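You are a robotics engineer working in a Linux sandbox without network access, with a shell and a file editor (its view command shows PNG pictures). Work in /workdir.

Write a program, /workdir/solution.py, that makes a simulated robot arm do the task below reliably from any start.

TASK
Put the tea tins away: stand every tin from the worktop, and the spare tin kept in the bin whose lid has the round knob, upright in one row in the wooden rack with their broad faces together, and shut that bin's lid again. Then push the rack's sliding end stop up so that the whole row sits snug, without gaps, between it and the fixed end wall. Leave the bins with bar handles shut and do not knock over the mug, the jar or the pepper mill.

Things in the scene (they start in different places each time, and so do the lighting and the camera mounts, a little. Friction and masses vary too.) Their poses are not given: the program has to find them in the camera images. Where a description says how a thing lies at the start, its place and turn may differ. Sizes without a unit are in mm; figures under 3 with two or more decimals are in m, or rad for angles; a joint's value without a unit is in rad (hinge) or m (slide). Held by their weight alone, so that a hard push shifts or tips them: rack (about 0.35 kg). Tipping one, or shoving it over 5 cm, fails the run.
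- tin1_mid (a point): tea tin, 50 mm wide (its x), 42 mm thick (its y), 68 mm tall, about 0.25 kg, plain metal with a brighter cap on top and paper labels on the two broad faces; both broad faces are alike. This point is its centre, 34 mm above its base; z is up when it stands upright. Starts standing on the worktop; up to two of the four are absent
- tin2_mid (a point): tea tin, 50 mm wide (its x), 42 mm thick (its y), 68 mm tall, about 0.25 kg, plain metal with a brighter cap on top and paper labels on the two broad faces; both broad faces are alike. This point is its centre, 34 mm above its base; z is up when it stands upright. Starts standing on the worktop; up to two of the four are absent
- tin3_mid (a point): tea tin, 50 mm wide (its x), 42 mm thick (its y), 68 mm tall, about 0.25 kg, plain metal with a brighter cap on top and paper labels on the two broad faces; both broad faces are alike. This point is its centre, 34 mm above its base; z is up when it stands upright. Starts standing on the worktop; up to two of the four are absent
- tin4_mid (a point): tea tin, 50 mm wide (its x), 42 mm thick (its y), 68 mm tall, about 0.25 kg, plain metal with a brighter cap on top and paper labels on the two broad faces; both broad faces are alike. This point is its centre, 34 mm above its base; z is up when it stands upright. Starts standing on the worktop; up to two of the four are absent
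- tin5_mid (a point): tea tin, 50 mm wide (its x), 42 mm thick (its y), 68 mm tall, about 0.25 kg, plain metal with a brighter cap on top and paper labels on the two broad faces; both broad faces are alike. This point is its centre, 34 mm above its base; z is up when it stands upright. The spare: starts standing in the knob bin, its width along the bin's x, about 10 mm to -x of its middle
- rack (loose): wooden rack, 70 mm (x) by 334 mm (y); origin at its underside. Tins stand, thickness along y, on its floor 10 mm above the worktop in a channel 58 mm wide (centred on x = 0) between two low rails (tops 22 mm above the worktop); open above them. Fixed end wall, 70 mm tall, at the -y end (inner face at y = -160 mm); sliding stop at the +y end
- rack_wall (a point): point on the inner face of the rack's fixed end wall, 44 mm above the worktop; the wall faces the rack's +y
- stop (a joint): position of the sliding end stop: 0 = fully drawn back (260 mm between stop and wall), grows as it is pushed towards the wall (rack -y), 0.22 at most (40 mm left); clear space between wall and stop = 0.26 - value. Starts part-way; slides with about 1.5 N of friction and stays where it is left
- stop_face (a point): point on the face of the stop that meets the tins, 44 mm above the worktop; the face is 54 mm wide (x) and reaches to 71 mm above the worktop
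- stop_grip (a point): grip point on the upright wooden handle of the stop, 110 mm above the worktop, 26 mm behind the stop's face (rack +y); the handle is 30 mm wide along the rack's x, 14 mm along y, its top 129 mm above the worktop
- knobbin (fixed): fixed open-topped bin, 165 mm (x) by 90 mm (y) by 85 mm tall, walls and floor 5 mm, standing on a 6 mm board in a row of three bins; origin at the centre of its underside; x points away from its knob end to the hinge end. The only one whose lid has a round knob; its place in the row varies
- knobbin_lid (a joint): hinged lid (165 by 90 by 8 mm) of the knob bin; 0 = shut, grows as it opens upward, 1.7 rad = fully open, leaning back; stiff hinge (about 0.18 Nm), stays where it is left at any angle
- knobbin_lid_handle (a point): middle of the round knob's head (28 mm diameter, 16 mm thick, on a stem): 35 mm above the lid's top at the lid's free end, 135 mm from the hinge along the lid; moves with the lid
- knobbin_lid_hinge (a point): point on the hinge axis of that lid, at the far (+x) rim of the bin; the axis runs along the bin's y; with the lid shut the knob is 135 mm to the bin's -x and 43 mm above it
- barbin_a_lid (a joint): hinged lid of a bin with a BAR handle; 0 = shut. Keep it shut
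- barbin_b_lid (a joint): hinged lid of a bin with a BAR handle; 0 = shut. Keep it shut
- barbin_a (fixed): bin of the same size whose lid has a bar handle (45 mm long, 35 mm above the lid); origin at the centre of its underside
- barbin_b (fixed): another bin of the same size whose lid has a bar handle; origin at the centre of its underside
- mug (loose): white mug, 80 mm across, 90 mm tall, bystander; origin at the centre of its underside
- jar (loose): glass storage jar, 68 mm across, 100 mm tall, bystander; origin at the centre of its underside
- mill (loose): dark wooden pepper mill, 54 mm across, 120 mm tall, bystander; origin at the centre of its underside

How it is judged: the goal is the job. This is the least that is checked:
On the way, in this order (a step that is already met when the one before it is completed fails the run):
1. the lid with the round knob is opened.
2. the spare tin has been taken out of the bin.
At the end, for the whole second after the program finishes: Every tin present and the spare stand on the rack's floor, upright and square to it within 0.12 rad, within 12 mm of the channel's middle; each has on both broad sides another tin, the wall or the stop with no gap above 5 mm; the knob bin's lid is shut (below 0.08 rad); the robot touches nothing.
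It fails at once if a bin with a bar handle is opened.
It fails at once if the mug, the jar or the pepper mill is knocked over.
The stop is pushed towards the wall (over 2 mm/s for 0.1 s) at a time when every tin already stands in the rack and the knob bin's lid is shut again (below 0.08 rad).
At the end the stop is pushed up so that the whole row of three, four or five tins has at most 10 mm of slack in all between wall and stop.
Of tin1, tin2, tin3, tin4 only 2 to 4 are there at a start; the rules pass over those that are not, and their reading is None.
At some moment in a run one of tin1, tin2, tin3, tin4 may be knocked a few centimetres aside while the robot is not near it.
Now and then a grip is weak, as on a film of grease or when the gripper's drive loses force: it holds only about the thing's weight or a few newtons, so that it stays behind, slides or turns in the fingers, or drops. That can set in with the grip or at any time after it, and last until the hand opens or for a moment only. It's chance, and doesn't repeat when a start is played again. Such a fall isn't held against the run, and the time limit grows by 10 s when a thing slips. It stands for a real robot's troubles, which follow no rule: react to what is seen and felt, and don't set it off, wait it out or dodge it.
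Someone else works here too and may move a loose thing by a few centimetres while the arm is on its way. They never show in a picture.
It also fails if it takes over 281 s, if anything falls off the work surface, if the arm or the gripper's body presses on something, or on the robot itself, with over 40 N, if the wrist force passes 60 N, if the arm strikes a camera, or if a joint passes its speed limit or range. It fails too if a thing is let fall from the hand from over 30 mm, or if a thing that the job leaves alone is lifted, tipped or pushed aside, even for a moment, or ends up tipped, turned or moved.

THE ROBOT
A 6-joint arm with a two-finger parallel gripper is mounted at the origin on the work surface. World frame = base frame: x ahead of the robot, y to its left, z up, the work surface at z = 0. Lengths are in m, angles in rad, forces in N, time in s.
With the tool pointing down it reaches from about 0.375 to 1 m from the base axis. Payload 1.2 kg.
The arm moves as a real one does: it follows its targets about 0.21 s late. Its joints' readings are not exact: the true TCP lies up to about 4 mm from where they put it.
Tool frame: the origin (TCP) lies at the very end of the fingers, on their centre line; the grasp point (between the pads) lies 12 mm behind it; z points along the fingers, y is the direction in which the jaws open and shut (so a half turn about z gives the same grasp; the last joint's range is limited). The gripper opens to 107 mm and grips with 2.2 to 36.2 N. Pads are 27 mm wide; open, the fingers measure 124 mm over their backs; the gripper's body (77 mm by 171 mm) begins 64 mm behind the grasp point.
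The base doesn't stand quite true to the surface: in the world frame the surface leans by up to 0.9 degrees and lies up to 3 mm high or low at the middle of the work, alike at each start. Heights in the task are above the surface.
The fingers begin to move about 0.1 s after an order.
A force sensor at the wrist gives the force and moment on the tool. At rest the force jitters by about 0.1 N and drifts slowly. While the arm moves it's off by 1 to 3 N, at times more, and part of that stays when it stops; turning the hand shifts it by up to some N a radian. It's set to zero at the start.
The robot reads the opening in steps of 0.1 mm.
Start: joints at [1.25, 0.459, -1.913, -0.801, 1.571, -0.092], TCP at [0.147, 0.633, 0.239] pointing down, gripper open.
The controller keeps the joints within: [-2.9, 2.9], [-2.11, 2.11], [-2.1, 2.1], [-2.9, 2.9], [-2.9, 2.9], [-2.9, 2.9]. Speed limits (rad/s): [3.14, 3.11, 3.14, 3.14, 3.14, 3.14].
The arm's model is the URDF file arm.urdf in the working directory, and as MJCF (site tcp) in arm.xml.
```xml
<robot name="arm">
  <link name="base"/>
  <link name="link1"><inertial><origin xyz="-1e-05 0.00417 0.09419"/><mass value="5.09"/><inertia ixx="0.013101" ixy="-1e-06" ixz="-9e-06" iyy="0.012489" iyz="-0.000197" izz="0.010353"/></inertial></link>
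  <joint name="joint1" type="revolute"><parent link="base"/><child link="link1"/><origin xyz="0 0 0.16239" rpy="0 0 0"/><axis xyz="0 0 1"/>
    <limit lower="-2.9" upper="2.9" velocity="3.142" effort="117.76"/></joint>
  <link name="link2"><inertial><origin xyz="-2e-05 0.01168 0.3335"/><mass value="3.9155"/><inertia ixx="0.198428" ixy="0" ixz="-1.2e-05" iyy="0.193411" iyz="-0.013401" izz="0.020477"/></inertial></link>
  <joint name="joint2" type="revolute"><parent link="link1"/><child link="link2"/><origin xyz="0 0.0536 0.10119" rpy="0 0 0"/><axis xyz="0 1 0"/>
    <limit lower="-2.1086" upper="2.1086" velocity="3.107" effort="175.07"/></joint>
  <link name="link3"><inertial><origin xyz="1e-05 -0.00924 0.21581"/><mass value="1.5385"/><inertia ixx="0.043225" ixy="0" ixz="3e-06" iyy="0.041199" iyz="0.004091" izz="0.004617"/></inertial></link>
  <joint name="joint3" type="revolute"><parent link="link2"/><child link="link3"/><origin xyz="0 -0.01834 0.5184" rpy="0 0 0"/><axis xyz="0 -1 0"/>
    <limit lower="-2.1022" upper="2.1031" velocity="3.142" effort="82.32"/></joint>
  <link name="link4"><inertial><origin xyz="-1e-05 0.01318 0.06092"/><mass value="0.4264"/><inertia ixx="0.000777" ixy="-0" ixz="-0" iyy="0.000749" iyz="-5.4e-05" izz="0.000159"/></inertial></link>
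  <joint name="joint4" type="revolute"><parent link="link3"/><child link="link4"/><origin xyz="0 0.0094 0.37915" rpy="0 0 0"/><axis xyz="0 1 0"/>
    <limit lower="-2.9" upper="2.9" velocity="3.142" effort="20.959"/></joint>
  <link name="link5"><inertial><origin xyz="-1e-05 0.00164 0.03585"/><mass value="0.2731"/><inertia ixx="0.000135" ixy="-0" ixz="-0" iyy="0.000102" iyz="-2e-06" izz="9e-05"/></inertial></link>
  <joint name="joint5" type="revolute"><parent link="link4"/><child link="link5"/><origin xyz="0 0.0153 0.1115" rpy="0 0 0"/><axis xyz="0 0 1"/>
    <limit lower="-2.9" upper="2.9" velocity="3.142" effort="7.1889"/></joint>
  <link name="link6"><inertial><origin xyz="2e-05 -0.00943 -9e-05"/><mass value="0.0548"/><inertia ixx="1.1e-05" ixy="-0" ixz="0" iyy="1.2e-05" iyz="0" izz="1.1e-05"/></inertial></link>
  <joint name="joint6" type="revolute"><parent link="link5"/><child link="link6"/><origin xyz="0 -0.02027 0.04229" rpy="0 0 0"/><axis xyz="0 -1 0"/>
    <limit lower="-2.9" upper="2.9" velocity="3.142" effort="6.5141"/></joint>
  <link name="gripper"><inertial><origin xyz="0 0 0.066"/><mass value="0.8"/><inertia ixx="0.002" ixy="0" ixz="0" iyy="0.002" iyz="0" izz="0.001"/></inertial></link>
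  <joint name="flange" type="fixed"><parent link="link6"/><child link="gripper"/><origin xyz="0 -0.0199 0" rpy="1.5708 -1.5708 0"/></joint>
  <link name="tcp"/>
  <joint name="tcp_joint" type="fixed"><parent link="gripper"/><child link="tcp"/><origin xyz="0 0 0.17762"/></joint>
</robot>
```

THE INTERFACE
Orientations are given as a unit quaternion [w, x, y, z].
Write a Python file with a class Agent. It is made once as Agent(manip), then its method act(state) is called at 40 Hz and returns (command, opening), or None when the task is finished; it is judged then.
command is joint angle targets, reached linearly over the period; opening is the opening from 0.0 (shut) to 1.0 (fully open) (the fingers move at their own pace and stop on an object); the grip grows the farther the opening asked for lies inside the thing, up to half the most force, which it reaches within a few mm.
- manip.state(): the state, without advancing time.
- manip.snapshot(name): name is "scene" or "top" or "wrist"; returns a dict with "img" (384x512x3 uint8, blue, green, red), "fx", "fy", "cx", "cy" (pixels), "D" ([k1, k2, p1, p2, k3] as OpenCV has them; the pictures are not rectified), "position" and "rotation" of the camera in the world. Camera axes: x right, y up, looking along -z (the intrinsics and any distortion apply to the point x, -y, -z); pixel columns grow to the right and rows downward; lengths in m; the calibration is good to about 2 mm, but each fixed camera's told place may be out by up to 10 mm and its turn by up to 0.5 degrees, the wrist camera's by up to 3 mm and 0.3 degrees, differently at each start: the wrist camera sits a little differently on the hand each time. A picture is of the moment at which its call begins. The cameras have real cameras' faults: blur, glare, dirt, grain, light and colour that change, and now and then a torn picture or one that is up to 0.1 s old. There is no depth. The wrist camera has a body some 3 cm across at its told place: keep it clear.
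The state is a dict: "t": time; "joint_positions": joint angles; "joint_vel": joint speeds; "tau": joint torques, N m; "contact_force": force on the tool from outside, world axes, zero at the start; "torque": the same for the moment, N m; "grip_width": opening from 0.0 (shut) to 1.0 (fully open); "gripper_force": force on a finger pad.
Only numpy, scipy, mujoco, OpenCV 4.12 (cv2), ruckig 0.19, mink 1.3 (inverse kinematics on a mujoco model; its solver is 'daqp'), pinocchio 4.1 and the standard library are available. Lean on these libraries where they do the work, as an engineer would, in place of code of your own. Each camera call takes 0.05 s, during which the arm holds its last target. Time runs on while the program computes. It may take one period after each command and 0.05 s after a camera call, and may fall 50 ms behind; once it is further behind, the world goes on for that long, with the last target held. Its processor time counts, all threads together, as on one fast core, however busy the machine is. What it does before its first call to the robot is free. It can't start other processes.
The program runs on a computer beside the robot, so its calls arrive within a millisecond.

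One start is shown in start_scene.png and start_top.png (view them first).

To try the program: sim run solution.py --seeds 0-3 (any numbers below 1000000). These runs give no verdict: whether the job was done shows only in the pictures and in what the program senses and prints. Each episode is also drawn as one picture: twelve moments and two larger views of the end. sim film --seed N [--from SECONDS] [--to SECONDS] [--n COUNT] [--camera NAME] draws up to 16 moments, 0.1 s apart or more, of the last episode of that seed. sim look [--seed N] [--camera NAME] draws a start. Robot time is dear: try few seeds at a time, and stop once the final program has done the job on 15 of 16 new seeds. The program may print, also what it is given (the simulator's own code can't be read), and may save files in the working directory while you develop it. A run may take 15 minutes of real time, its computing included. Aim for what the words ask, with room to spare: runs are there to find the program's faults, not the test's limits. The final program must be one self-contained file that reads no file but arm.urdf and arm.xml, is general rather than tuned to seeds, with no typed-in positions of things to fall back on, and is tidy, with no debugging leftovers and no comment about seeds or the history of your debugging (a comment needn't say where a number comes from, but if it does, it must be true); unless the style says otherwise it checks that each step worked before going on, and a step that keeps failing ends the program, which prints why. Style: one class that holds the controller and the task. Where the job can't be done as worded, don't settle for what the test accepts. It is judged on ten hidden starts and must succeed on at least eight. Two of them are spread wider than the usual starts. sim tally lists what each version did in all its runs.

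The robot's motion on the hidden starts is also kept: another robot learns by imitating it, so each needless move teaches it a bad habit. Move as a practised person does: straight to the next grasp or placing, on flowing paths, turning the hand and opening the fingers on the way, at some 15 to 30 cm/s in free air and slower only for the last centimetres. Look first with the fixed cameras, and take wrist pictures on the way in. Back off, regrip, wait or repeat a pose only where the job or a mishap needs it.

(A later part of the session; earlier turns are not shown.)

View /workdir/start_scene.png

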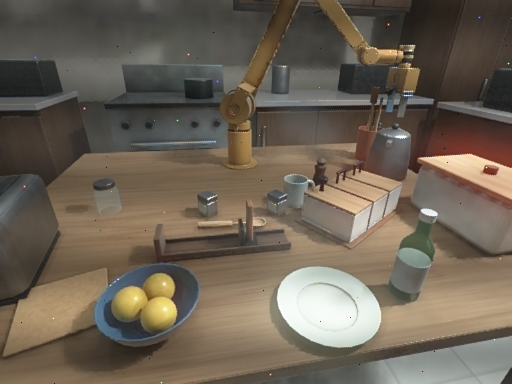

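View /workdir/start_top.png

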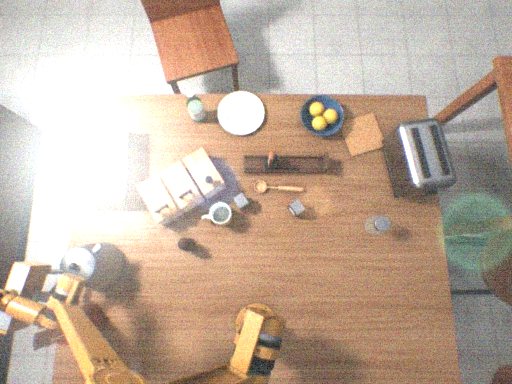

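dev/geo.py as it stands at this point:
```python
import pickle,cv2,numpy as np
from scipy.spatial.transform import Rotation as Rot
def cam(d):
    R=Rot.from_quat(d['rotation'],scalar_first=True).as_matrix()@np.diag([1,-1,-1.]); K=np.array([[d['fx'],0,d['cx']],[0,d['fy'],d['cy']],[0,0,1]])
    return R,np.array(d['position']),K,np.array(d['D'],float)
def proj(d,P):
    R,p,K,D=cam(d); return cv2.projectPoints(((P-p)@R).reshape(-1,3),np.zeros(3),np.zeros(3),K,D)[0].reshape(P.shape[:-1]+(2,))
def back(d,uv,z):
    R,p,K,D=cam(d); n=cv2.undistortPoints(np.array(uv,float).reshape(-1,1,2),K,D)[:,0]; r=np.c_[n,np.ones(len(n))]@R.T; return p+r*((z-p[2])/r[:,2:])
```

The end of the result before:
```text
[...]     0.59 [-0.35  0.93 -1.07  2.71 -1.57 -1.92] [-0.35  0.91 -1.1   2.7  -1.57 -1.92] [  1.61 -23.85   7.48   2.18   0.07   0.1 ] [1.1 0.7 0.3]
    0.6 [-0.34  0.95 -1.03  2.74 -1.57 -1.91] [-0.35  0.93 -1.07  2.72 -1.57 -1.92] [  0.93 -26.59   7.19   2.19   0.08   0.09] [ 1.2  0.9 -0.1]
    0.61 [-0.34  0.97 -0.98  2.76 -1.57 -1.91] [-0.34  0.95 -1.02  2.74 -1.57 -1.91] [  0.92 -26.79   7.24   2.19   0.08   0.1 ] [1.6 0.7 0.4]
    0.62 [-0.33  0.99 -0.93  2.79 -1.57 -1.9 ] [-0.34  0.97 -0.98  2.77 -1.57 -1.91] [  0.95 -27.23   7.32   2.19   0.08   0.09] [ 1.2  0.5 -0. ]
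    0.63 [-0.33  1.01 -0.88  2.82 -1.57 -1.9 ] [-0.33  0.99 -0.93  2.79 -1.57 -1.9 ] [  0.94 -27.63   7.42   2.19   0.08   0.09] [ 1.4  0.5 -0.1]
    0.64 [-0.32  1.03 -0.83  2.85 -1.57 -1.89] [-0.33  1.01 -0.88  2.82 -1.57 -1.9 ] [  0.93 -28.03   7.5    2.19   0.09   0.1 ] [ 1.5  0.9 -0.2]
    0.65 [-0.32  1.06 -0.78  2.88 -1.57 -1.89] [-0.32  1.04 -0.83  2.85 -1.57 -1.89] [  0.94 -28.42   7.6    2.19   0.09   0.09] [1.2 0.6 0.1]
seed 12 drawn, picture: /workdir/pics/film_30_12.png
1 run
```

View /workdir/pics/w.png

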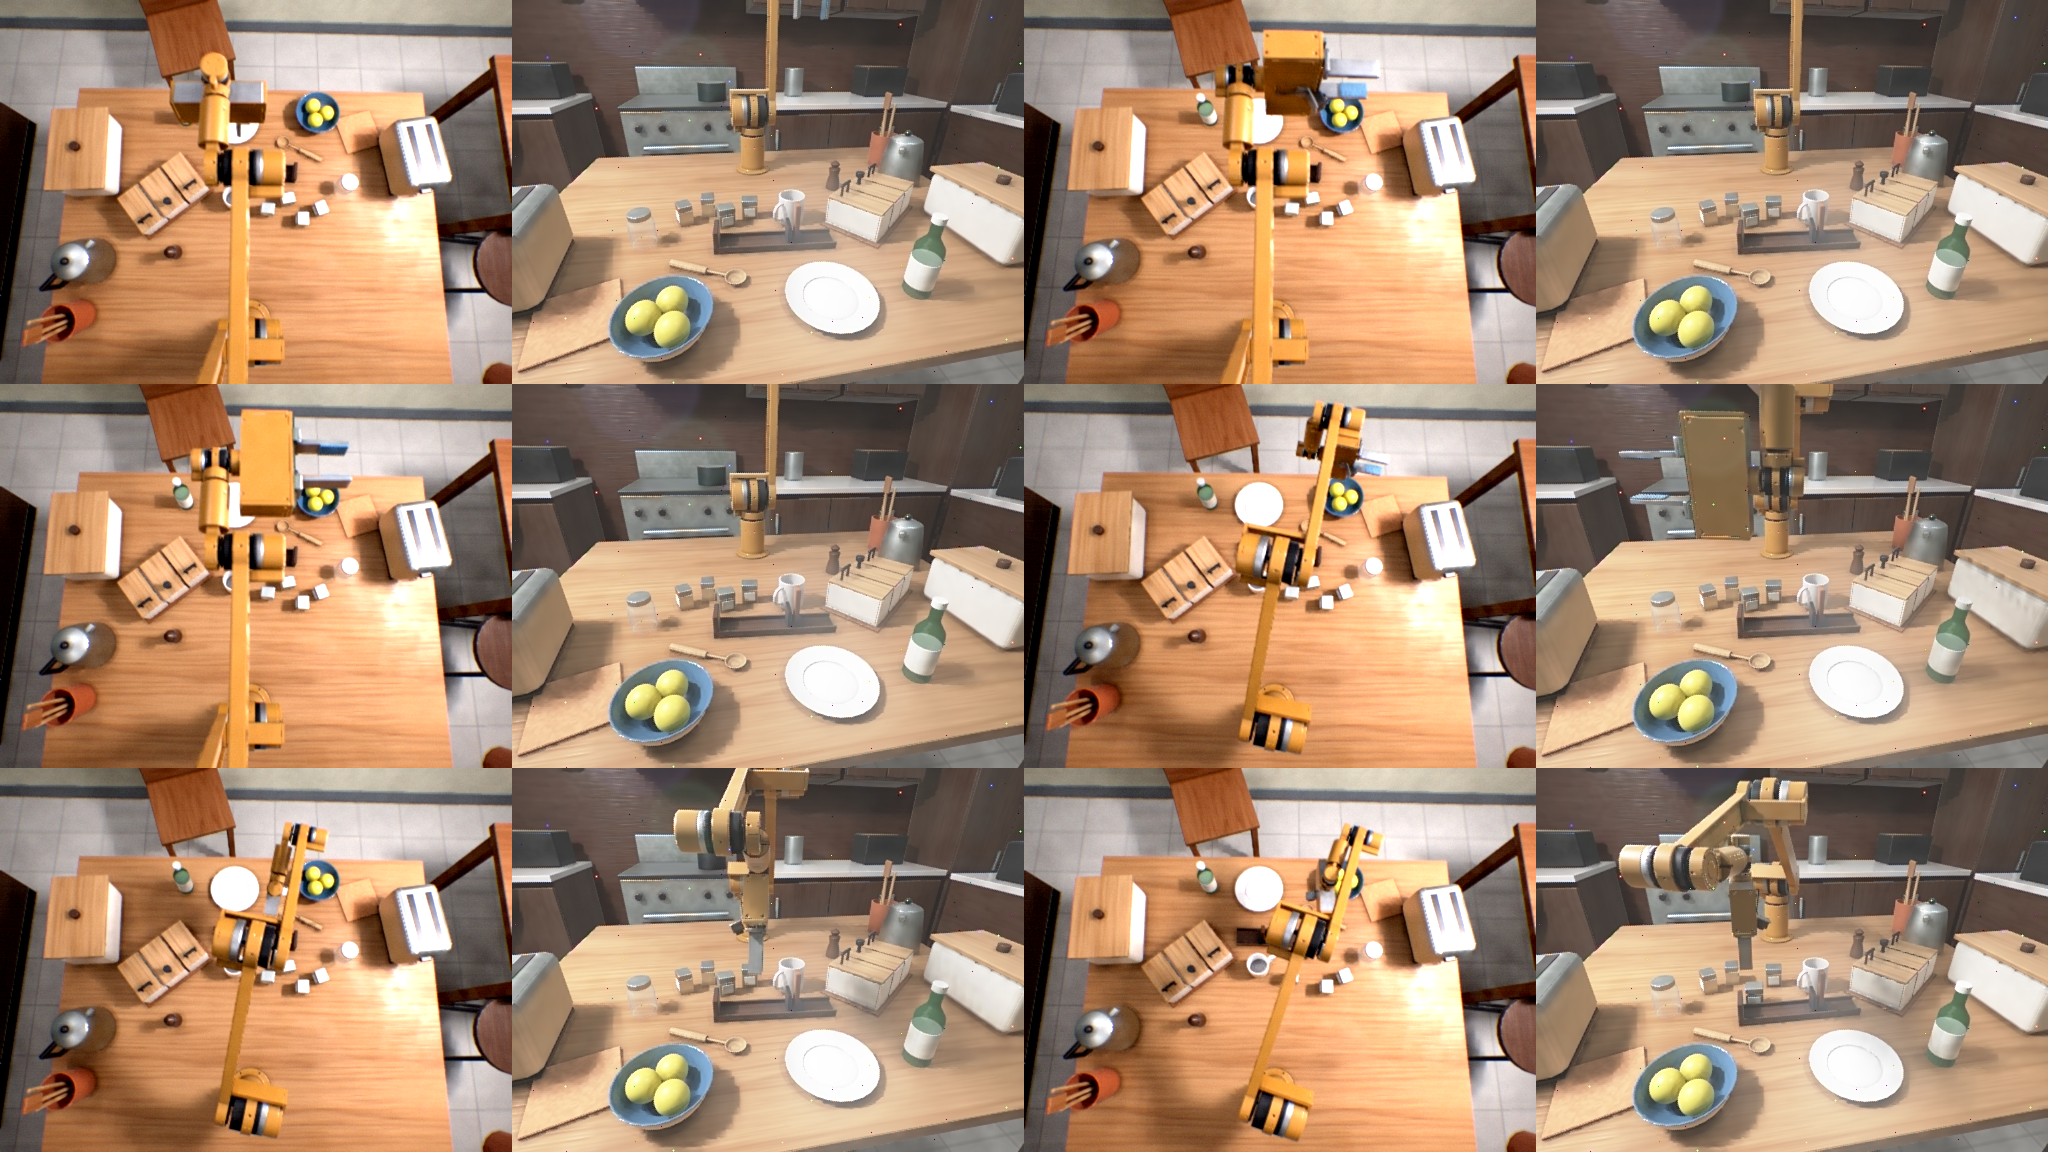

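```bash
cd /workdir; cat > dev/t2.py <<'E'
import sys; sys.path.insert(0,'dev')
from geo import *
def ortho(d,c,yaw,z,W,H,res):
    u,v=np.meshgrid((np.arange(W)-W/2)*res,(H/2-np.arange(H))*res)
    P=np.stack([c[0]+np.cos(yaw)*v+np.sin(yaw)*u,c[1]+np.sin(yaw)*v-np.cos(yaw)*u,0*u+z],-1)
    m=proj(d,P).astype('f4'); return cv2.remap(d['img'],m,None,cv2.INTER_CUBIC)
l,p=pickle.load(open('data/sv_11.pkl','rb')); l,p3=pickle.load(open('data/sv_3.pkl','rb'))
c=back(p[8],[(297,200)],.099)[0]; print(c)
a=ortho(p[8],c,.4,.099,800,600,.0005)
z=lambda im,x,y,w,h,f: cv2.resize(im[y:y+h,x:x+w],None,fx=f,fy=f,interpolation=cv2.INTER_CUBIC)
b=z(p[17]['img'],180,40,266,200,3); b=cv2.resize(b,(800,600))
cv2.imwrite('pics/w.png',np.vstack([np.hstack([a,b]),np.hstack([cv2.resize(z(p3[17]['img'],192,0,320,290,3),(800,725)),cv2.resize(z(p3[14]['img'],212,70,300,272,3),(800,725))])]))
E
python dev/t2.py
cat > dev/t3.py <<'E'
import sys; sys.path.insert(0,'dev')
from geo import *
d=pickle.load(open('data/cap_3.pkl','rb'))
cv2.imwrite('pics/w2.png',np.vstack([cv2.resize(np.mean([x['img'] for x in d[n]],0).astype('u1')[a:a+260],None,fx=3,fy=3,interpolation=cv2.INTER_CUBIC) for n,a in(('scene',70),('top',80))]))
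E
python dev/t3.py
```

View /workdir/pics/w.png

View /workdir/pics/w2.png

```text
[0.52237803 0.26710618 0.099     ]
```

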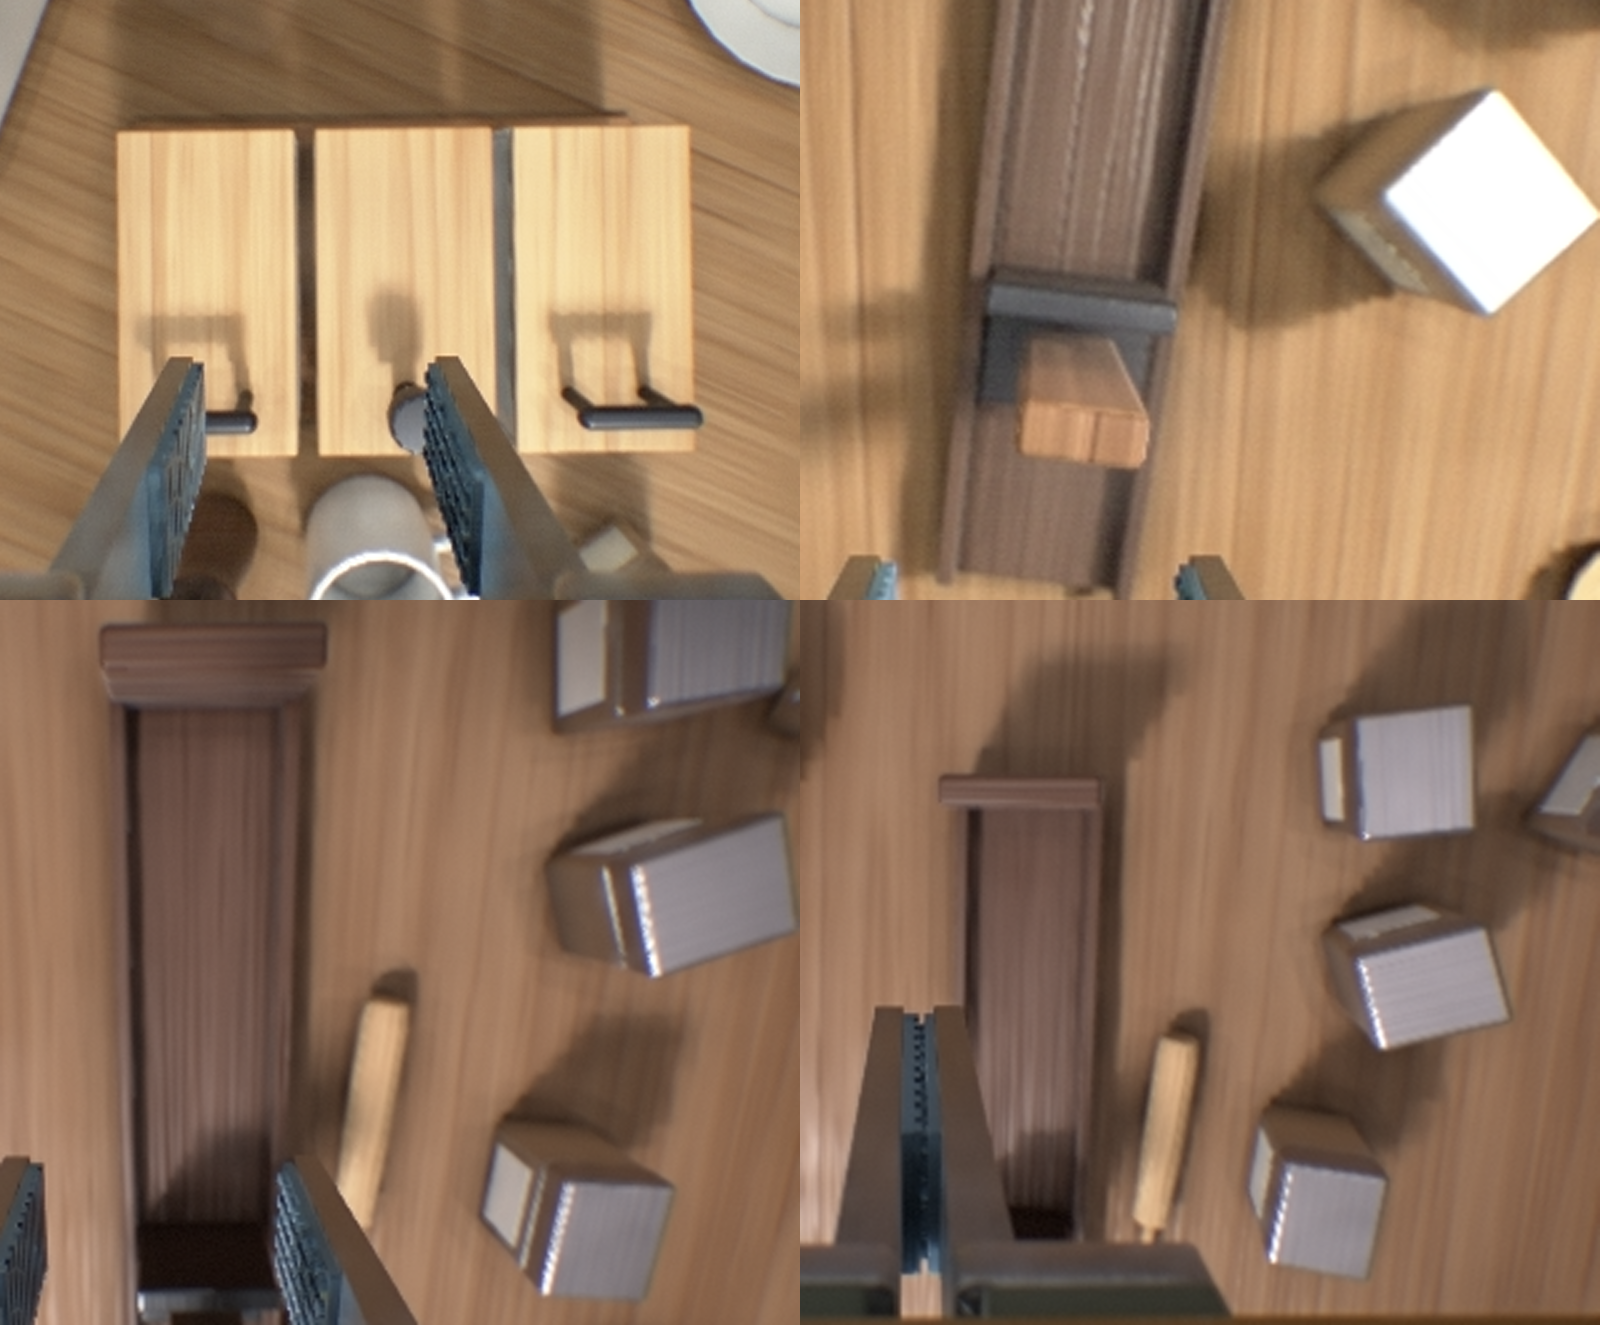

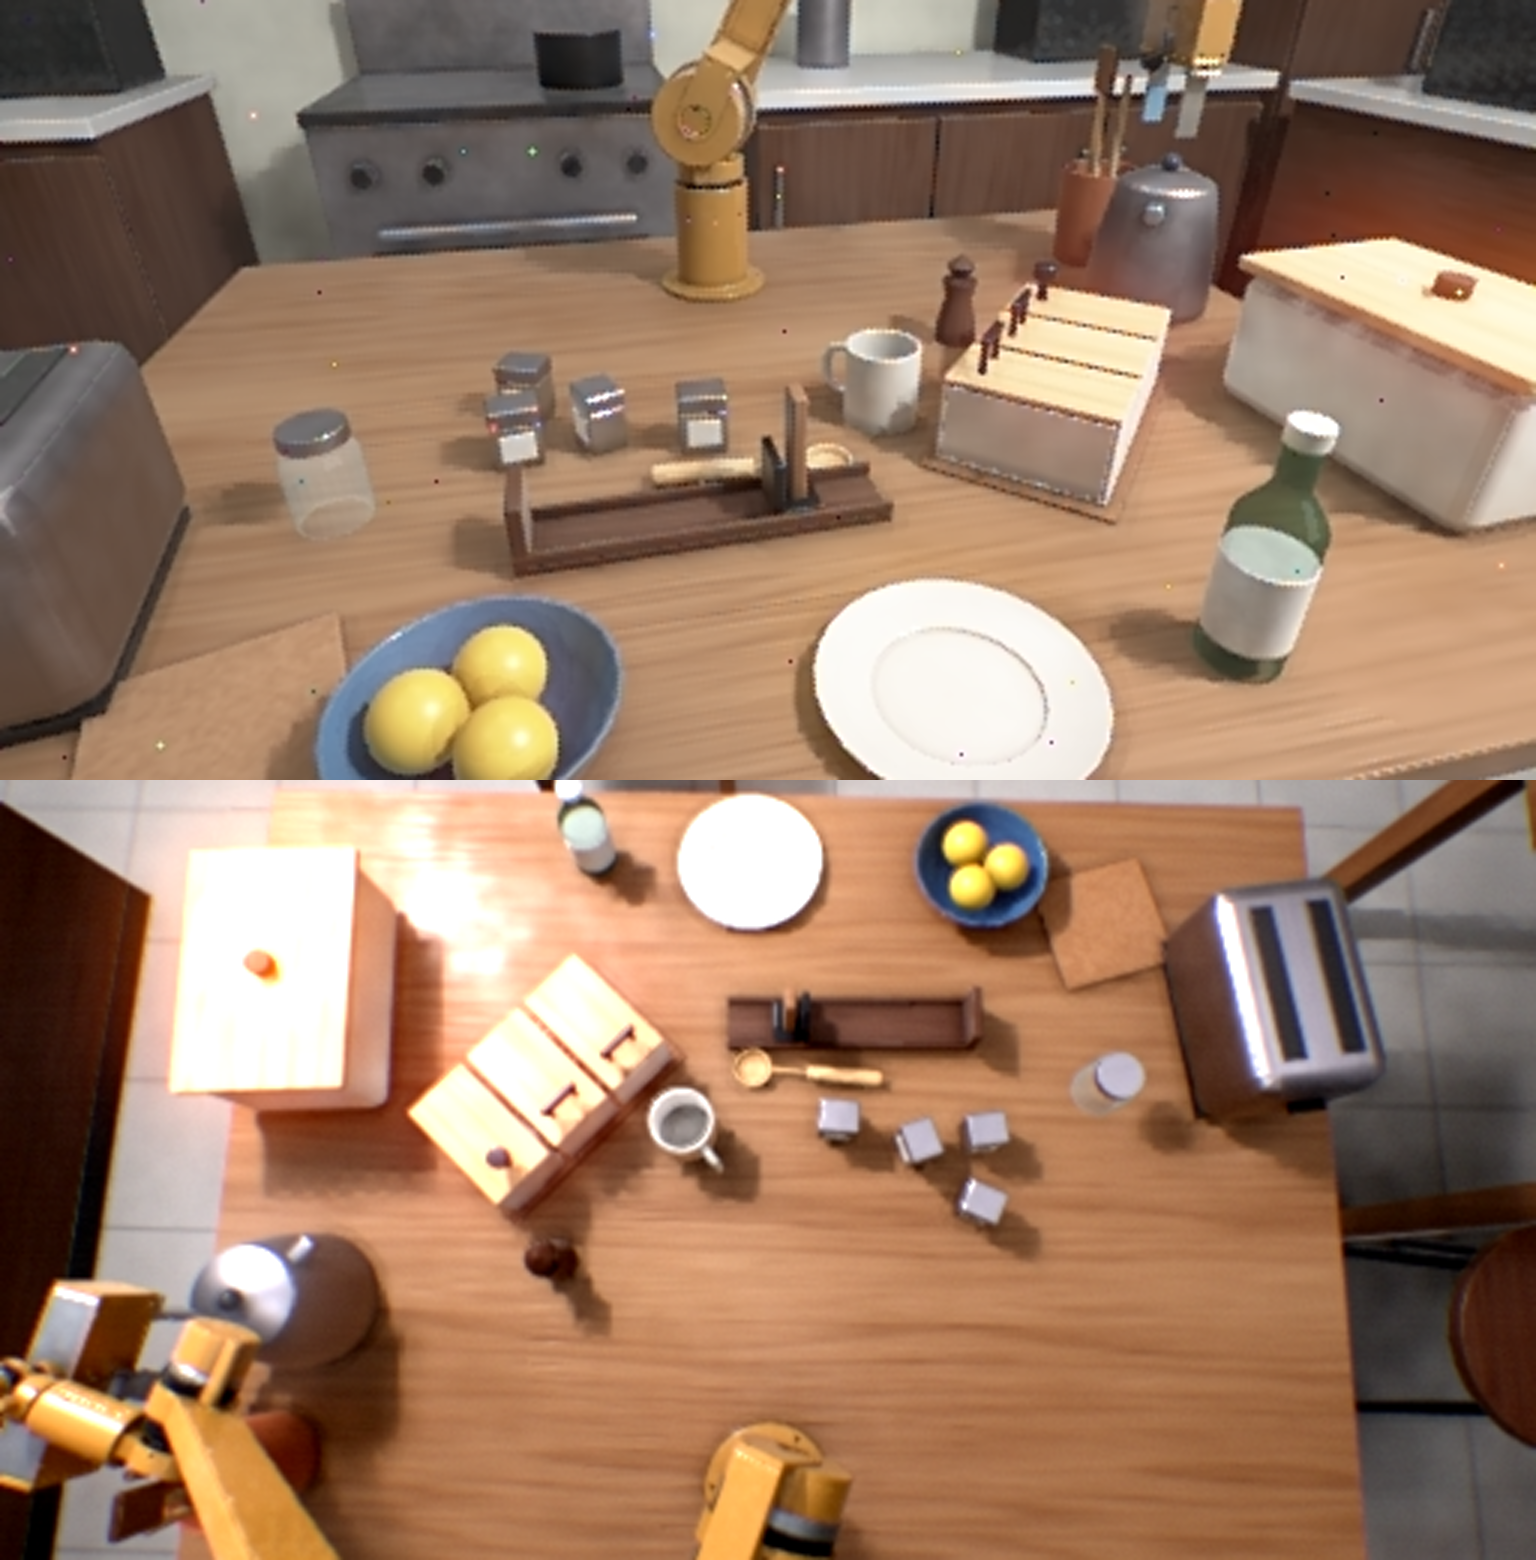

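```bash
cd /workdir; cat > dev/vis.py <<'E'
import itertools
from types import SimpleNamespace as Record

import cv2
import numpy as np
from scipy import ndimage
from scipy.spatial.transform import Rotation

# ---------------------------------------------------------------- geometry

SURFACE = np.array([0.0, 0.0, 0.0])   # worktop height = SURFACE . (1, x, y)
TIN = np.array([0.050, 0.042, 0.068])
WALL_Y, RACK_FLOOR, STOP_BACK_Y, HANDLE_BEHIND, HANDLE_TOP = -0.160, 0.010, 0.100, 0.026, 0.129
BIN_PITCH, BIN_FLOOR = 0.100, 0.011
HINGE = np.array([0.0825, 0.0, 0.091])    # in a bin's frame, which stands on the worktop
KNOB = np.array([-0.135, 0.0, 0.043])     # in the lid's frame, whose origin is the hinge


def frame(position=(0, 0, 0), rotvec=(0, 0, 0)):
    T = np.eye(4)
    T[:3, :3] = cv2.Rodrigues(np.array(rotvec, float))[0]
    T[:3, 3] = position
    return T


def apply(T, points):
    return np.asarray(points) @ T[:3, :3].T + T[:3, 3]


def ground(x, y):
    return SURFACE @ (1.0, x, y)


def standing(x, y, yaw, height=0.0):
    """Frame of a thing that stands square on the worktop."""
    return frame((x, y, ground(x, y) + height), (SURFACE[2], -SURFACE[1], 0)) @ frame(rotvec=(0, 0, yaw))


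def yaw_of(T):
    return np.arctan2(T[1, 0], T[0, 0])


def wrap(angle, period=2 * np.pi):
    return (angle + period / 2) % period - period / 2


def box(x, y, z):
    """Axis-aligned box from its three (low, high) ranges, as [low corner, high corner]."""
    return np.array([x, y, z], float).T


def box_edges(b, which):
    """Edges of a box: 't' the top four, 'b' the bottom four, 'v' the upright ones."""
    ring = [(b[i, 0], b[j, 1]) for i, j in ((0, 0), (1, 0), (1, 1), (0, 1), (0, 0))]
    edges = []
    for p, q in zip(ring, ring[1:]):
        ends = {'t': ((*p, b[1, 2]), (*q, b[1, 2])), 'b': ((*p, b[0, 2]), (*q, b[0, 2])),
                'v': ((*p, b[0, 2]), (*p, b[1, 2]))}
        edges += [ends[k] for k in which]
    return edges


def circle_edges(radius, z, centre=(0, 0)):
    ring = [(centre[0] + radius * np.cos(a), centre[1] + radius * np.sin(a), z)
            for a in np.linspace(0, 2 * np.pi, 21)]
    return list(zip(ring, ring[1:]))


def shape(boxes, *groups):
    """Wire model: solid boxes, and points along groups of (edges, spacing, weight)."""
    points, tangents, weights = [], [], []
    for edges, spacing, weight in groups:
        for a, b in np.array(edges, float):
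            length = np.linalg.norm(b - a)
            n = max(1, round(length / spacing))
            points += [a + (b - a) * (i + 0.5) / n for i in range(n)]
            tangents += [(b - a) / length] * n
            weights += [weight] * n
    return Record(boxes=boxes, points=np.array(points), tangents=np.array(tangents), weights=np.array(weights))


def block_shape(size):
    b = box((-size[0] / 2, size[0] / 2), (-size[1] / 2, size[1] / 2), (0, size[2]))
    return shape([b], (box_edges(b, 't'), 0.009, 1.0), (box_edges(b, 'vb'), 0.016, 0.5))


def rack_shape():
    wall = box((-0.035, 0.035), (-0.172, WALL_Y), (0, 0.070))
    floor = box((-0.035, 0.035), (WALL_Y, 0.162), (0, RACK_FLOOR))
    rails = [box(x, (WALL_Y, 0.162), (0, 0.022)) for x in ((-0.035, -0.029), (0.029, 0.035))]
    along = lambda x, z: [((s * x, WALL_Y, z), (s * x, 0.162, z)) for s in (-1, 1)]
    ends = [((-0.035, 0.162, RACK_FLOOR), (0.035, 0.162, RACK_FLOOR))]
    return shape([wall, floor, *rails], (along(0.035, 0.022) + along(0.035, 0.0), 0.016, 1.0),
                 (along(0.029, 0.022), 0.03, 0.4), (box_edges(wall, 'tv') + ends, 0.010, 1.0))


def stop_shape():
    """Origin under the stop's face."""
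    plate = box((-0.027, 0.027), (0, 0.008), (0.012, 0.071))
    handle = box((-0.015, 0.015), (HANDLE_BEHIND - 0.007, HANDLE_BEHIND + 0.007), (0.018, HANDLE_TOP))
    return shape([plate, handle], (box_edges(plate, 't') + box_edges(handle, 't'), 0.007, 1.0),
                 (box_edges(plate, 'v') + box_edges(handle, 'v'), 0.014, 1.0))


def bins_shape():
    """The row of three shut bins, about the middle one."""
    bins = [box((-0.0825, 0.0825), (y - 0.045, y + 0.045), (0.006, 0.099)) for y in (-BIN_PITCH, 0, BIN_PITCH)]
    return shape(bins, (sum((box_edges(b, 't') for b in bins), []), 0.018, 1.0),
                 (sum((box_edges(b, 'vb') for b in bins), []), 0.035, 0.5))


def lid_shape():
    lid = box((-0.165, 0), (-0.045, 0.045), (0, 0.008))
    return shape([lid], (box_edges(lid, 'tb'), 0.012, 1.0))


TIN_SHAPE, RACK_SHAPE, STOP_SHAPE = block_shape(TIN), rack_shape(), stop_shape()
BINS_SHAPE, LID_SHAPE = bins_shape(), lid_shape()
MUG_SHAPE = shape([], (circle_edges(0.040, 0.090) + circle_edges(0.034, 0.090), 1, 1.0))
JAR_SHAPE = shape([], (circle_edges(0.032, 0.100), 1, 1.0))

# ------------------------------------------------------------------ vision

LOG = np.log(np.arange(256, dtype=np.float32) + 12)
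OPPONENT = np.array([[1 / 3, 1 / 3, 1 / 3], [1, 0, -1], [-0.5, 1, -0.5]], np.float32)


def make_view(shot, maps, contrast):
    """A rectified picture as log brightness and colour, with its field of edge directions."""
    raw = cv2.remap(shot['img'], *maps, cv2.INTER_LINEAR, borderMode=cv2.BORDER_REPLICATE)
    colour = cv2.GaussianBlur(cv2.transform(cv2.LUT(raw, LOG), OPPONENT), (0, 0), 0.7)
    gx, gy = (cv2.Sobel(colour, -1, i, 1 - i, scale=1 / 8) for i in (1, 0))
    add = np.ones((1, 3), np.float32)
    xx, xy, yy = (cv2.GaussianBlur(cv2.transform(a * b, add), (3, 3), 0.7)
                  for a, b in ((gx, gx), (gx, gy), (gy, gy)))
    energy = xx + yy
    floor = contrast * np.median(energy[::4, ::4]) + 1e-4
    edges = cv2.merge([(xx - yy) / (energy + floor), 2 * xy / (energy + floor)])
    return Record(raw=raw, colour=colour, edges=edges, floor=floor, blocks=[],
                  K=np.array([[shot['fx'], 0, shot['cx']], [0, shot['fy'], shot['cy']], [0, 0, 1]]),
                  R=Rotation.from_quat(shot['rotation'], scalar_first=True).as_matrix() * (1, -1, -1),
                  eye=np.array(shot['position'], float))


def project(view, points):
    h = (points - view.eye) @ (view.R @ view.K.T)
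    return h[..., :2] / np.maximum(h[..., 2:], 1e-3)


def sample(image, pixels):
    """Bilinear look-up at pixels[..., 2]."""
    grid = pixels.astype(np.float32).reshape(-1, pixels.shape[-2], 2)
    return cv2.remap(image, grid, None, cv2.INTER_LINEAR).reshape(pixels.shape[:-1] + image.shape[2:])


def shadowed(eye, points, b):
    """Whether the box b cuts the sight line from eye to each point."""
    with np.errstate(divide='ignore', invalid='ignore'):
        low, high = ((b[0] + 3e-4) - eye) / (points - eye), ((b[1] - 3e-4) - eye) / (points - eye)
    enter, leave = np.minimum(low, high).max(-1), np.maximum(low, high).min(-1)
    return (enter < leave) & (enter < 1) & (leave > 0)


def outline(view, model, poses, blocks=()):
    """Model points in the world at each pose, their edge normals in the picture, and weights (0 if unseen)."""
    R, t = poses[:, :3, :3], poses[:, None, :3, 3]
    points = model.points @ R.transpose(0, 2, 1) + t
    pixels = project(view, points)
    step = project(view, points + 1e-3 * model.tangents @ R.transpose(0, 2, 1)) - pixels
    length = np.linalg.norm(step, axis=-1, keepdims=True) + 1e-9
    normals = step[..., ::-1] * (1, -1) / length
    seen = ((pixels > 5) & (pixels < np.array(view.raw.shape[1::-1]) - 6)).all(-1)
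    for b in model.boxes:
        seen &= ~shadowed((view.eye - t) @ R, model.points, b)
    for T, b in (*view.blocks, *blocks):
        inverse = np.linalg.inv(T)
        seen &= ~shadowed(apply(inverse, view.eye), apply(inverse, points), b)
    face_on = length[..., 0] * np.linalg.norm(points - view.eye, axis=-1) / (1e-3 * view.K[0, 0])
    return points, normals, model.weights * seen * np.clip(1.5 * face_on, 0, 1)


def match(view, model, poses, shifts, blocks=()):
    """How well the picture's edges follow the model, for every pose moved by every shift (1 at best)."""
    points, normals, weights = outline(view, model, np.array(poses), blocks)
    M = view.R @ view.K.T
    moved = (shifts @ M).astype(np.float32).T[:, :, None]
    scores = np.zeros((len(poses), len(shifts)), np.float32)
    for k, (p, n, w) in enumerate(zip(points, normals, weights)):
        use = w > 0
        if use.sum() < 6:
            continue
        h = ((p[use] - view.eye) @ M).astype(np.float32).T[:, None, :] + moved
        found = cv2.remap(view.edges, h[0] / h[2], h[1] / h[2], cv2.INTER_LINEAR)
        want = np.stack([n[:, 0] ** 2 - n[:, 1] ** 2, 2 * n[:, 0] * n[:, 1]], 1) * w[:, None]
        total = max(w.sum(), 0.25 * model.weights.sum())
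        scores[k] = found.reshape(len(shifts), -1) @ (want[use] / total).astype(np.float32).ravel()
    return scores


def square_grid(reach, step):
    ticks = np.arange(-round(reach / step), round(reach / step) + 1) * step
    return np.array([(x, y, SURFACE[1] * x + SURFACE[2] * y) for x in ticks for y in ticks])


def scan(view, model, area, yaws, step):
    """Scores [yaw, x, y] of a standing model over an area, worked out tile by tile (a generator)."""
    n = 21
    tile = square_grid(step * (n // 2), step)
    xs, ys = (np.arange(low, high, n * step) + step * (n // 2) for low, high in area)
    scores = np.zeros((len(yaws), n * len(xs), n * len(ys)), np.float32)
    for (i, x), (j, y) in itertools.product(enumerate(xs), enumerate(ys)):
        part = match(view, model, [standing(x, y, yaw) for yaw in yaws], tile)
        scores[:, i * n:i * n + n, j * n:j * n + n] = part.reshape(-1, n, n)
        yield
    return scores


def best_match(views, model, poses, shifts, blocks=()):
    scores = np.mean([match(view, model, poses, shifts, blocks) for view in views], 0)
    k, m = np.unravel_index(scores.argmax(), scores.shape)
    return frame(shifts[m]) @ poses[k], scores[k, m]


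def refine(view, model, pose, freedom, blocks=(), widths=(2.5, 1.8, 1.3, 1.0, 0.8)):
    """Pull a model onto the nearest edges. freedom: prior spread of its own three shifts and three turns."""
    offsets = np.arange(-6, 6.1, 0.5)
    freedom = np.array(freedom, float)
    change = np.zeros(6)
    for width in widths:
        T = pose @ frame(change[:3], change[3:])
        if width == widths[0]:
            _, (normals,), (weights,) = outline(view, model, T[None], blocks)
            use = weights > 0
            if use.sum() < 6:
                return pose
            local, normals, weights = model.points[use], normals[use], weights[use]
            pixels = project(view, apply(T, local))
            across = pixels[:, None] + normals[:, None] * np.arange(-6.5, 6.6, 0.5)[:, None]
            along = normals[:, None, ::-1] * (1, -1)
            profile = np.mean([sample(view.colour, across + s * along) for s in (-2, -1, 0, 1, 2)], 0)
            energy = ((profile[:, 2:] - profile[:, :-2]) ** 2).sum(-1)
            strength = energy ** 2 / (energy.max(1, keepdims=True) + view.floor) ** 2
            J = np.stack([((project(view, apply(T @ frame(d[:3], d[3:]), local)) - pixels) * normals).sum(1)
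                          for d in 1e-4 * np.eye(6)], 1) * 1e4 * freedom
            u = np.zeros(6)
        for _ in range(4):
            pull = strength * np.exp(-0.5 * ((offsets - (J @ u)[:, None]) / width) ** 2)
            mass = pull.sum(1) + 1e-9
            w = weights * mass / (mass + 0.6)
            u = np.linalg.solve(J.T @ (J * w[:, None]) + np.eye(6), J.T @ (w * (pull @ offsets) / mass))
        change = u * freedom
    return pose @ frame(change[:3], change[3:])
E
cat > dev/draw.py <<'E'
import cv2,numpy as np,pickle
def maps(d):
    K=np.array([[d['fx'],0,d['cx']],[0,d['fy'],d['cy']],[0,0,1]]); return cv2.initUndistortRectifyMap(K,np.array(d['D'],float),None,K,(512,384),cv2.CV_16SC2)
def run(g):
    try:
        while True: next(g)
    except StopIteration as e: return e.value
def draw(V,im,view,model,T,f,col=(0,255,0),blocks=()):
    p,n,w=V.outline(view,model,T[None],blocks)
    for q in V.project(view,p[0][w[0]>0]): cv2.circle(im,tuple(((q+.5)*f-.5).round().astype(int).tolist()),1,col,-1)
def up(view,f): return cv2.resize(view.raw,None,fx=f,fy=f,interpolation=cv2.INTER_CUBIC)
def sheet(I,n,name):
    I=I+[I[0]*0]*(-len(I)%n); cv2.imwrite(name,np.vstack([np.hstack(I[i:i+n]) for i in range(0,len(I),n)]))
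E
cat > dev/t4.py <<'E'
import sys,time; sys.path.insert(0,'dev')
import vis as V
from vis import *; from draw import *
I=[]
for s in range(24):
    d=pickle.load(open(f'data/cap_{s}.pkl','rb')); t0=time.time()
    views=[make_view(dict(d[n][0],img=np.median([x['img'] for x in d[n][:3]],0).astype('u1')),maps(d[n][0]),4) for n in('top','scene')]
    t1=time.time(); ims=[up(v,1.5) for v in views]; o=f'{s} '
    for model,area,yaws in((RACK_SHAPE,((.45,.78),(-.35,.14)),np.arange(-.6,.61,.05)),(BINS_SHAPE,((.28,.77),(.08,.57)),np.arange(-.5,1.3,.05))):
        S=[run(scan(v,model,area,yaws,.008)) for v in views]
        J=sum(ndimage.maximum_filter(x,(1,4,4)) for x in S); k,i,j=np.unravel_index(J.argmax(),J.shape)
        for v,im,x in zip(views,ims,S):
            T,sc=best_match([v],model,[standing(area[0][0]+i*.008,area[1][0]+j*.008,yaws[k]+a) for a in np.arange(-3,4)*.02],square_grid(.024,.003))
            T=refine(v,model,T,(.01,.01,0,0,0,.05))
            draw(V,im,v,model,T,1.5); o+=f'| {T[0,3]:.3f} {T[1,3]:.3f} {yaw_of(T):.2f} s{sc:.2f} '
    print(o,round(t1-t0,3),round(time.time()-t1,2))
    I.append(np.vstack([ims[0][160:400,160:640],ims[1][200:440,160:640]]))
sheet(I[:12],4,'pics/w.png');sheet(I[12:],4,'pics/w2.png')
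E
export OMP_NUM_THREADS=1 OPENBLAS_NUM_THREADS=1 OPENCV_FOR_THREADS_NUM=1; python dev/t4.py
```

View /workdir/pics/w.png

```text
0 | 0.642 -0.055 -0.13 s0.63 | 0.625 -0.059 -0.11 s0.57 | 0.543 0.295 0.82 s0.82 | 0.512 0.306 0.83 s0.51  0.034 0.8
1 | 0.637 -0.094 0.11 s0.64 | 0.662 -0.110 0.13 s0.59 | 0.514 0.291 0.57 s0.77 | 0.529 0.270 0.58 s0.59  0.031 0.8
2 | 0.611 -0.230 -0.10 s0.65 | 0.611 -0.220 -0.08 s0.71 | 0.568 0.245 0.31 s0.74 | 0.555 0.245 0.31 s0.70  0.029 0.79
3 | 0.605 -0.100 0.02 s0.67 | 0.610 -0.091 0.04 s0.67 | 0.506 0.297 0.82 s0.82 | 0.512 0.300 0.82 s0.65  0.028 0.79
4 | 0.634 -0.096 -0.08 s0.66 | 0.634 -0.098 -0.09 s0.73 | 0.482 0.319 0.25 s0.79 | 0.466 0.330 0.26 s0.64  0.023 0.79
5 | 0.611 -0.119 -0.06 s0.76 | 0.620 -0.122 -0.04 s0.62 | 0.464 0.306 0.20 s0.69 | 0.459 0.306 0.21 s0.57  0.028 0.79
6 | 0.575 -0.127 0.02 s0.54 | 0.579 -0.125 -0.02 s0.66 | 0.532 0.268 0.33 s0.72 | 0.531 0.272 0.34 s0.61  0.032 0.78
7 | 0.623 -0.146 -0.06 s0.73 | 0.622 -0.140 -0.05 s0.69 | 0.538 0.257 0.31 s0.78 | 0.531 0.268 0.30 s0.66  0.027 0.81
8 | 0.577 -0.176 0.09 s0.62 | 0.594 -0.170 0.07 s0.72 | 0.562 0.228 -0.06 s0.73 | 0.577 0.226 -0.05 s0.40  0.025 0.79
9 | 0.673 -0.080 0.06 s0.64 | 0.664 -0.080 0.09 s0.74 | 0.521 0.281 0.50 s0.52 | 0.497 0.282 0.51 s0.61  0.031 0.81
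10 | 0.649 -0.108 -0.10 s0.67 | 0.657 -0.106 -0.07 s0.68 | 0.544 0.272 0.09 s0.76 | 0.540 0.282 0.10 s0.70  0.034 0.81
11 | 0.593 -0.215 -0.11 s0.66 | 0.603 -0.221 -0.10 s0.75 | 0.523 0.268 0.43 s0.61 | 0.527 0.260 0.43 s0.66  0.025 0.82
12 | 0.579 0.002 -0.08 s0.76 | 0.594 -0.016 -0.08 s0.64 | 0.476 0.335 0.68 s0.78 | 0.493 0.316 0.69 s0.47  0.027 0.84
13 | 0.631 -0.192 -0.07 s0.55 | 0.625 -0.192 -0.05 s0.72 | 0.575 0.218 0.59 s0.75 | 0.563 0.211 0.59 s0.60  0.033 0.82
14 | 0.637 -0.042 0.09 s0.65 | 0.643 -0.050 0.10 s0.59 | 0.551 0.316 0.35 s0.72 | 0.544 0.313 0.36 s0.41  0.025 0.82
15 | 0.608 -0.168 -0.11 s0.77 | 0.617 -0.172 -0.09 s0.74 | 0.527 0.302 0.79 s0.80 | 0.531 0.293 0.79 s0.58  0.028 0.83
16 | 0.671 -0.032 -0.04 s0.62 | 0.696 -0.020 -0.03 s0.67 | 0.424 0.329 0.72 s0.74 | 0.440 0.337 0.73 s0.53  0.031 0.83
17 | 0.575 -0.158 -0.03 s0.66 | 0.599 -0.166 -0.02 s0.71 | 0.556 0.209 0.24 s0.79 | 0.569 0.203 0.25 s0.69  0.027 0.83
18 | 0.608 -0.226 -0.04 s0.66 | 0.621 -0.221 -0.09 s0.65 | 0.450 0.368 0.71 s0.62 | 0.459 0.365 0.72 s0.54  0.025 0.81
19 | 0.611 -0.059 -0.10 s0.79 | 0.602 -0.069 -0.09 s0.77 | 0.568 0.310 0.34 s0.80 | 0.550 0.309 0.34 s0.58  0.03 0.83
20 | 0.561 -0.164 -0.01 s0.66 | 0.563 -0.160 0.01 s0.72 | 0.460 0.274 0.58 s0.78 | 0.463 0.276 0.57 s0.56  0.028 0.84
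21 | 0.510 -0.185 -0.10 s0.71 | 0.499 -0.197 -0.09 s0.60 | 0.607 0.206 0.61 s0.68 | 0.584 0.199 0.61 s0.64  0.031 0.84
22 | 0.586 -0.167 0.01 s0.68 | 0.589 -0.158 0.05 s0.65 | 0.550 0.211 0.39 s0.81 | 0.546 0.219 0.39 s0.65  0.029 0.83
23 | 0.560 -0.218 -0.12 s0.75 | 0.565 -0.206 -0.09 s0.76 | 0.597 0.161 0.14 s0.80 | 0.591 0.173 0.14 s0.65  0.029 0.85
```

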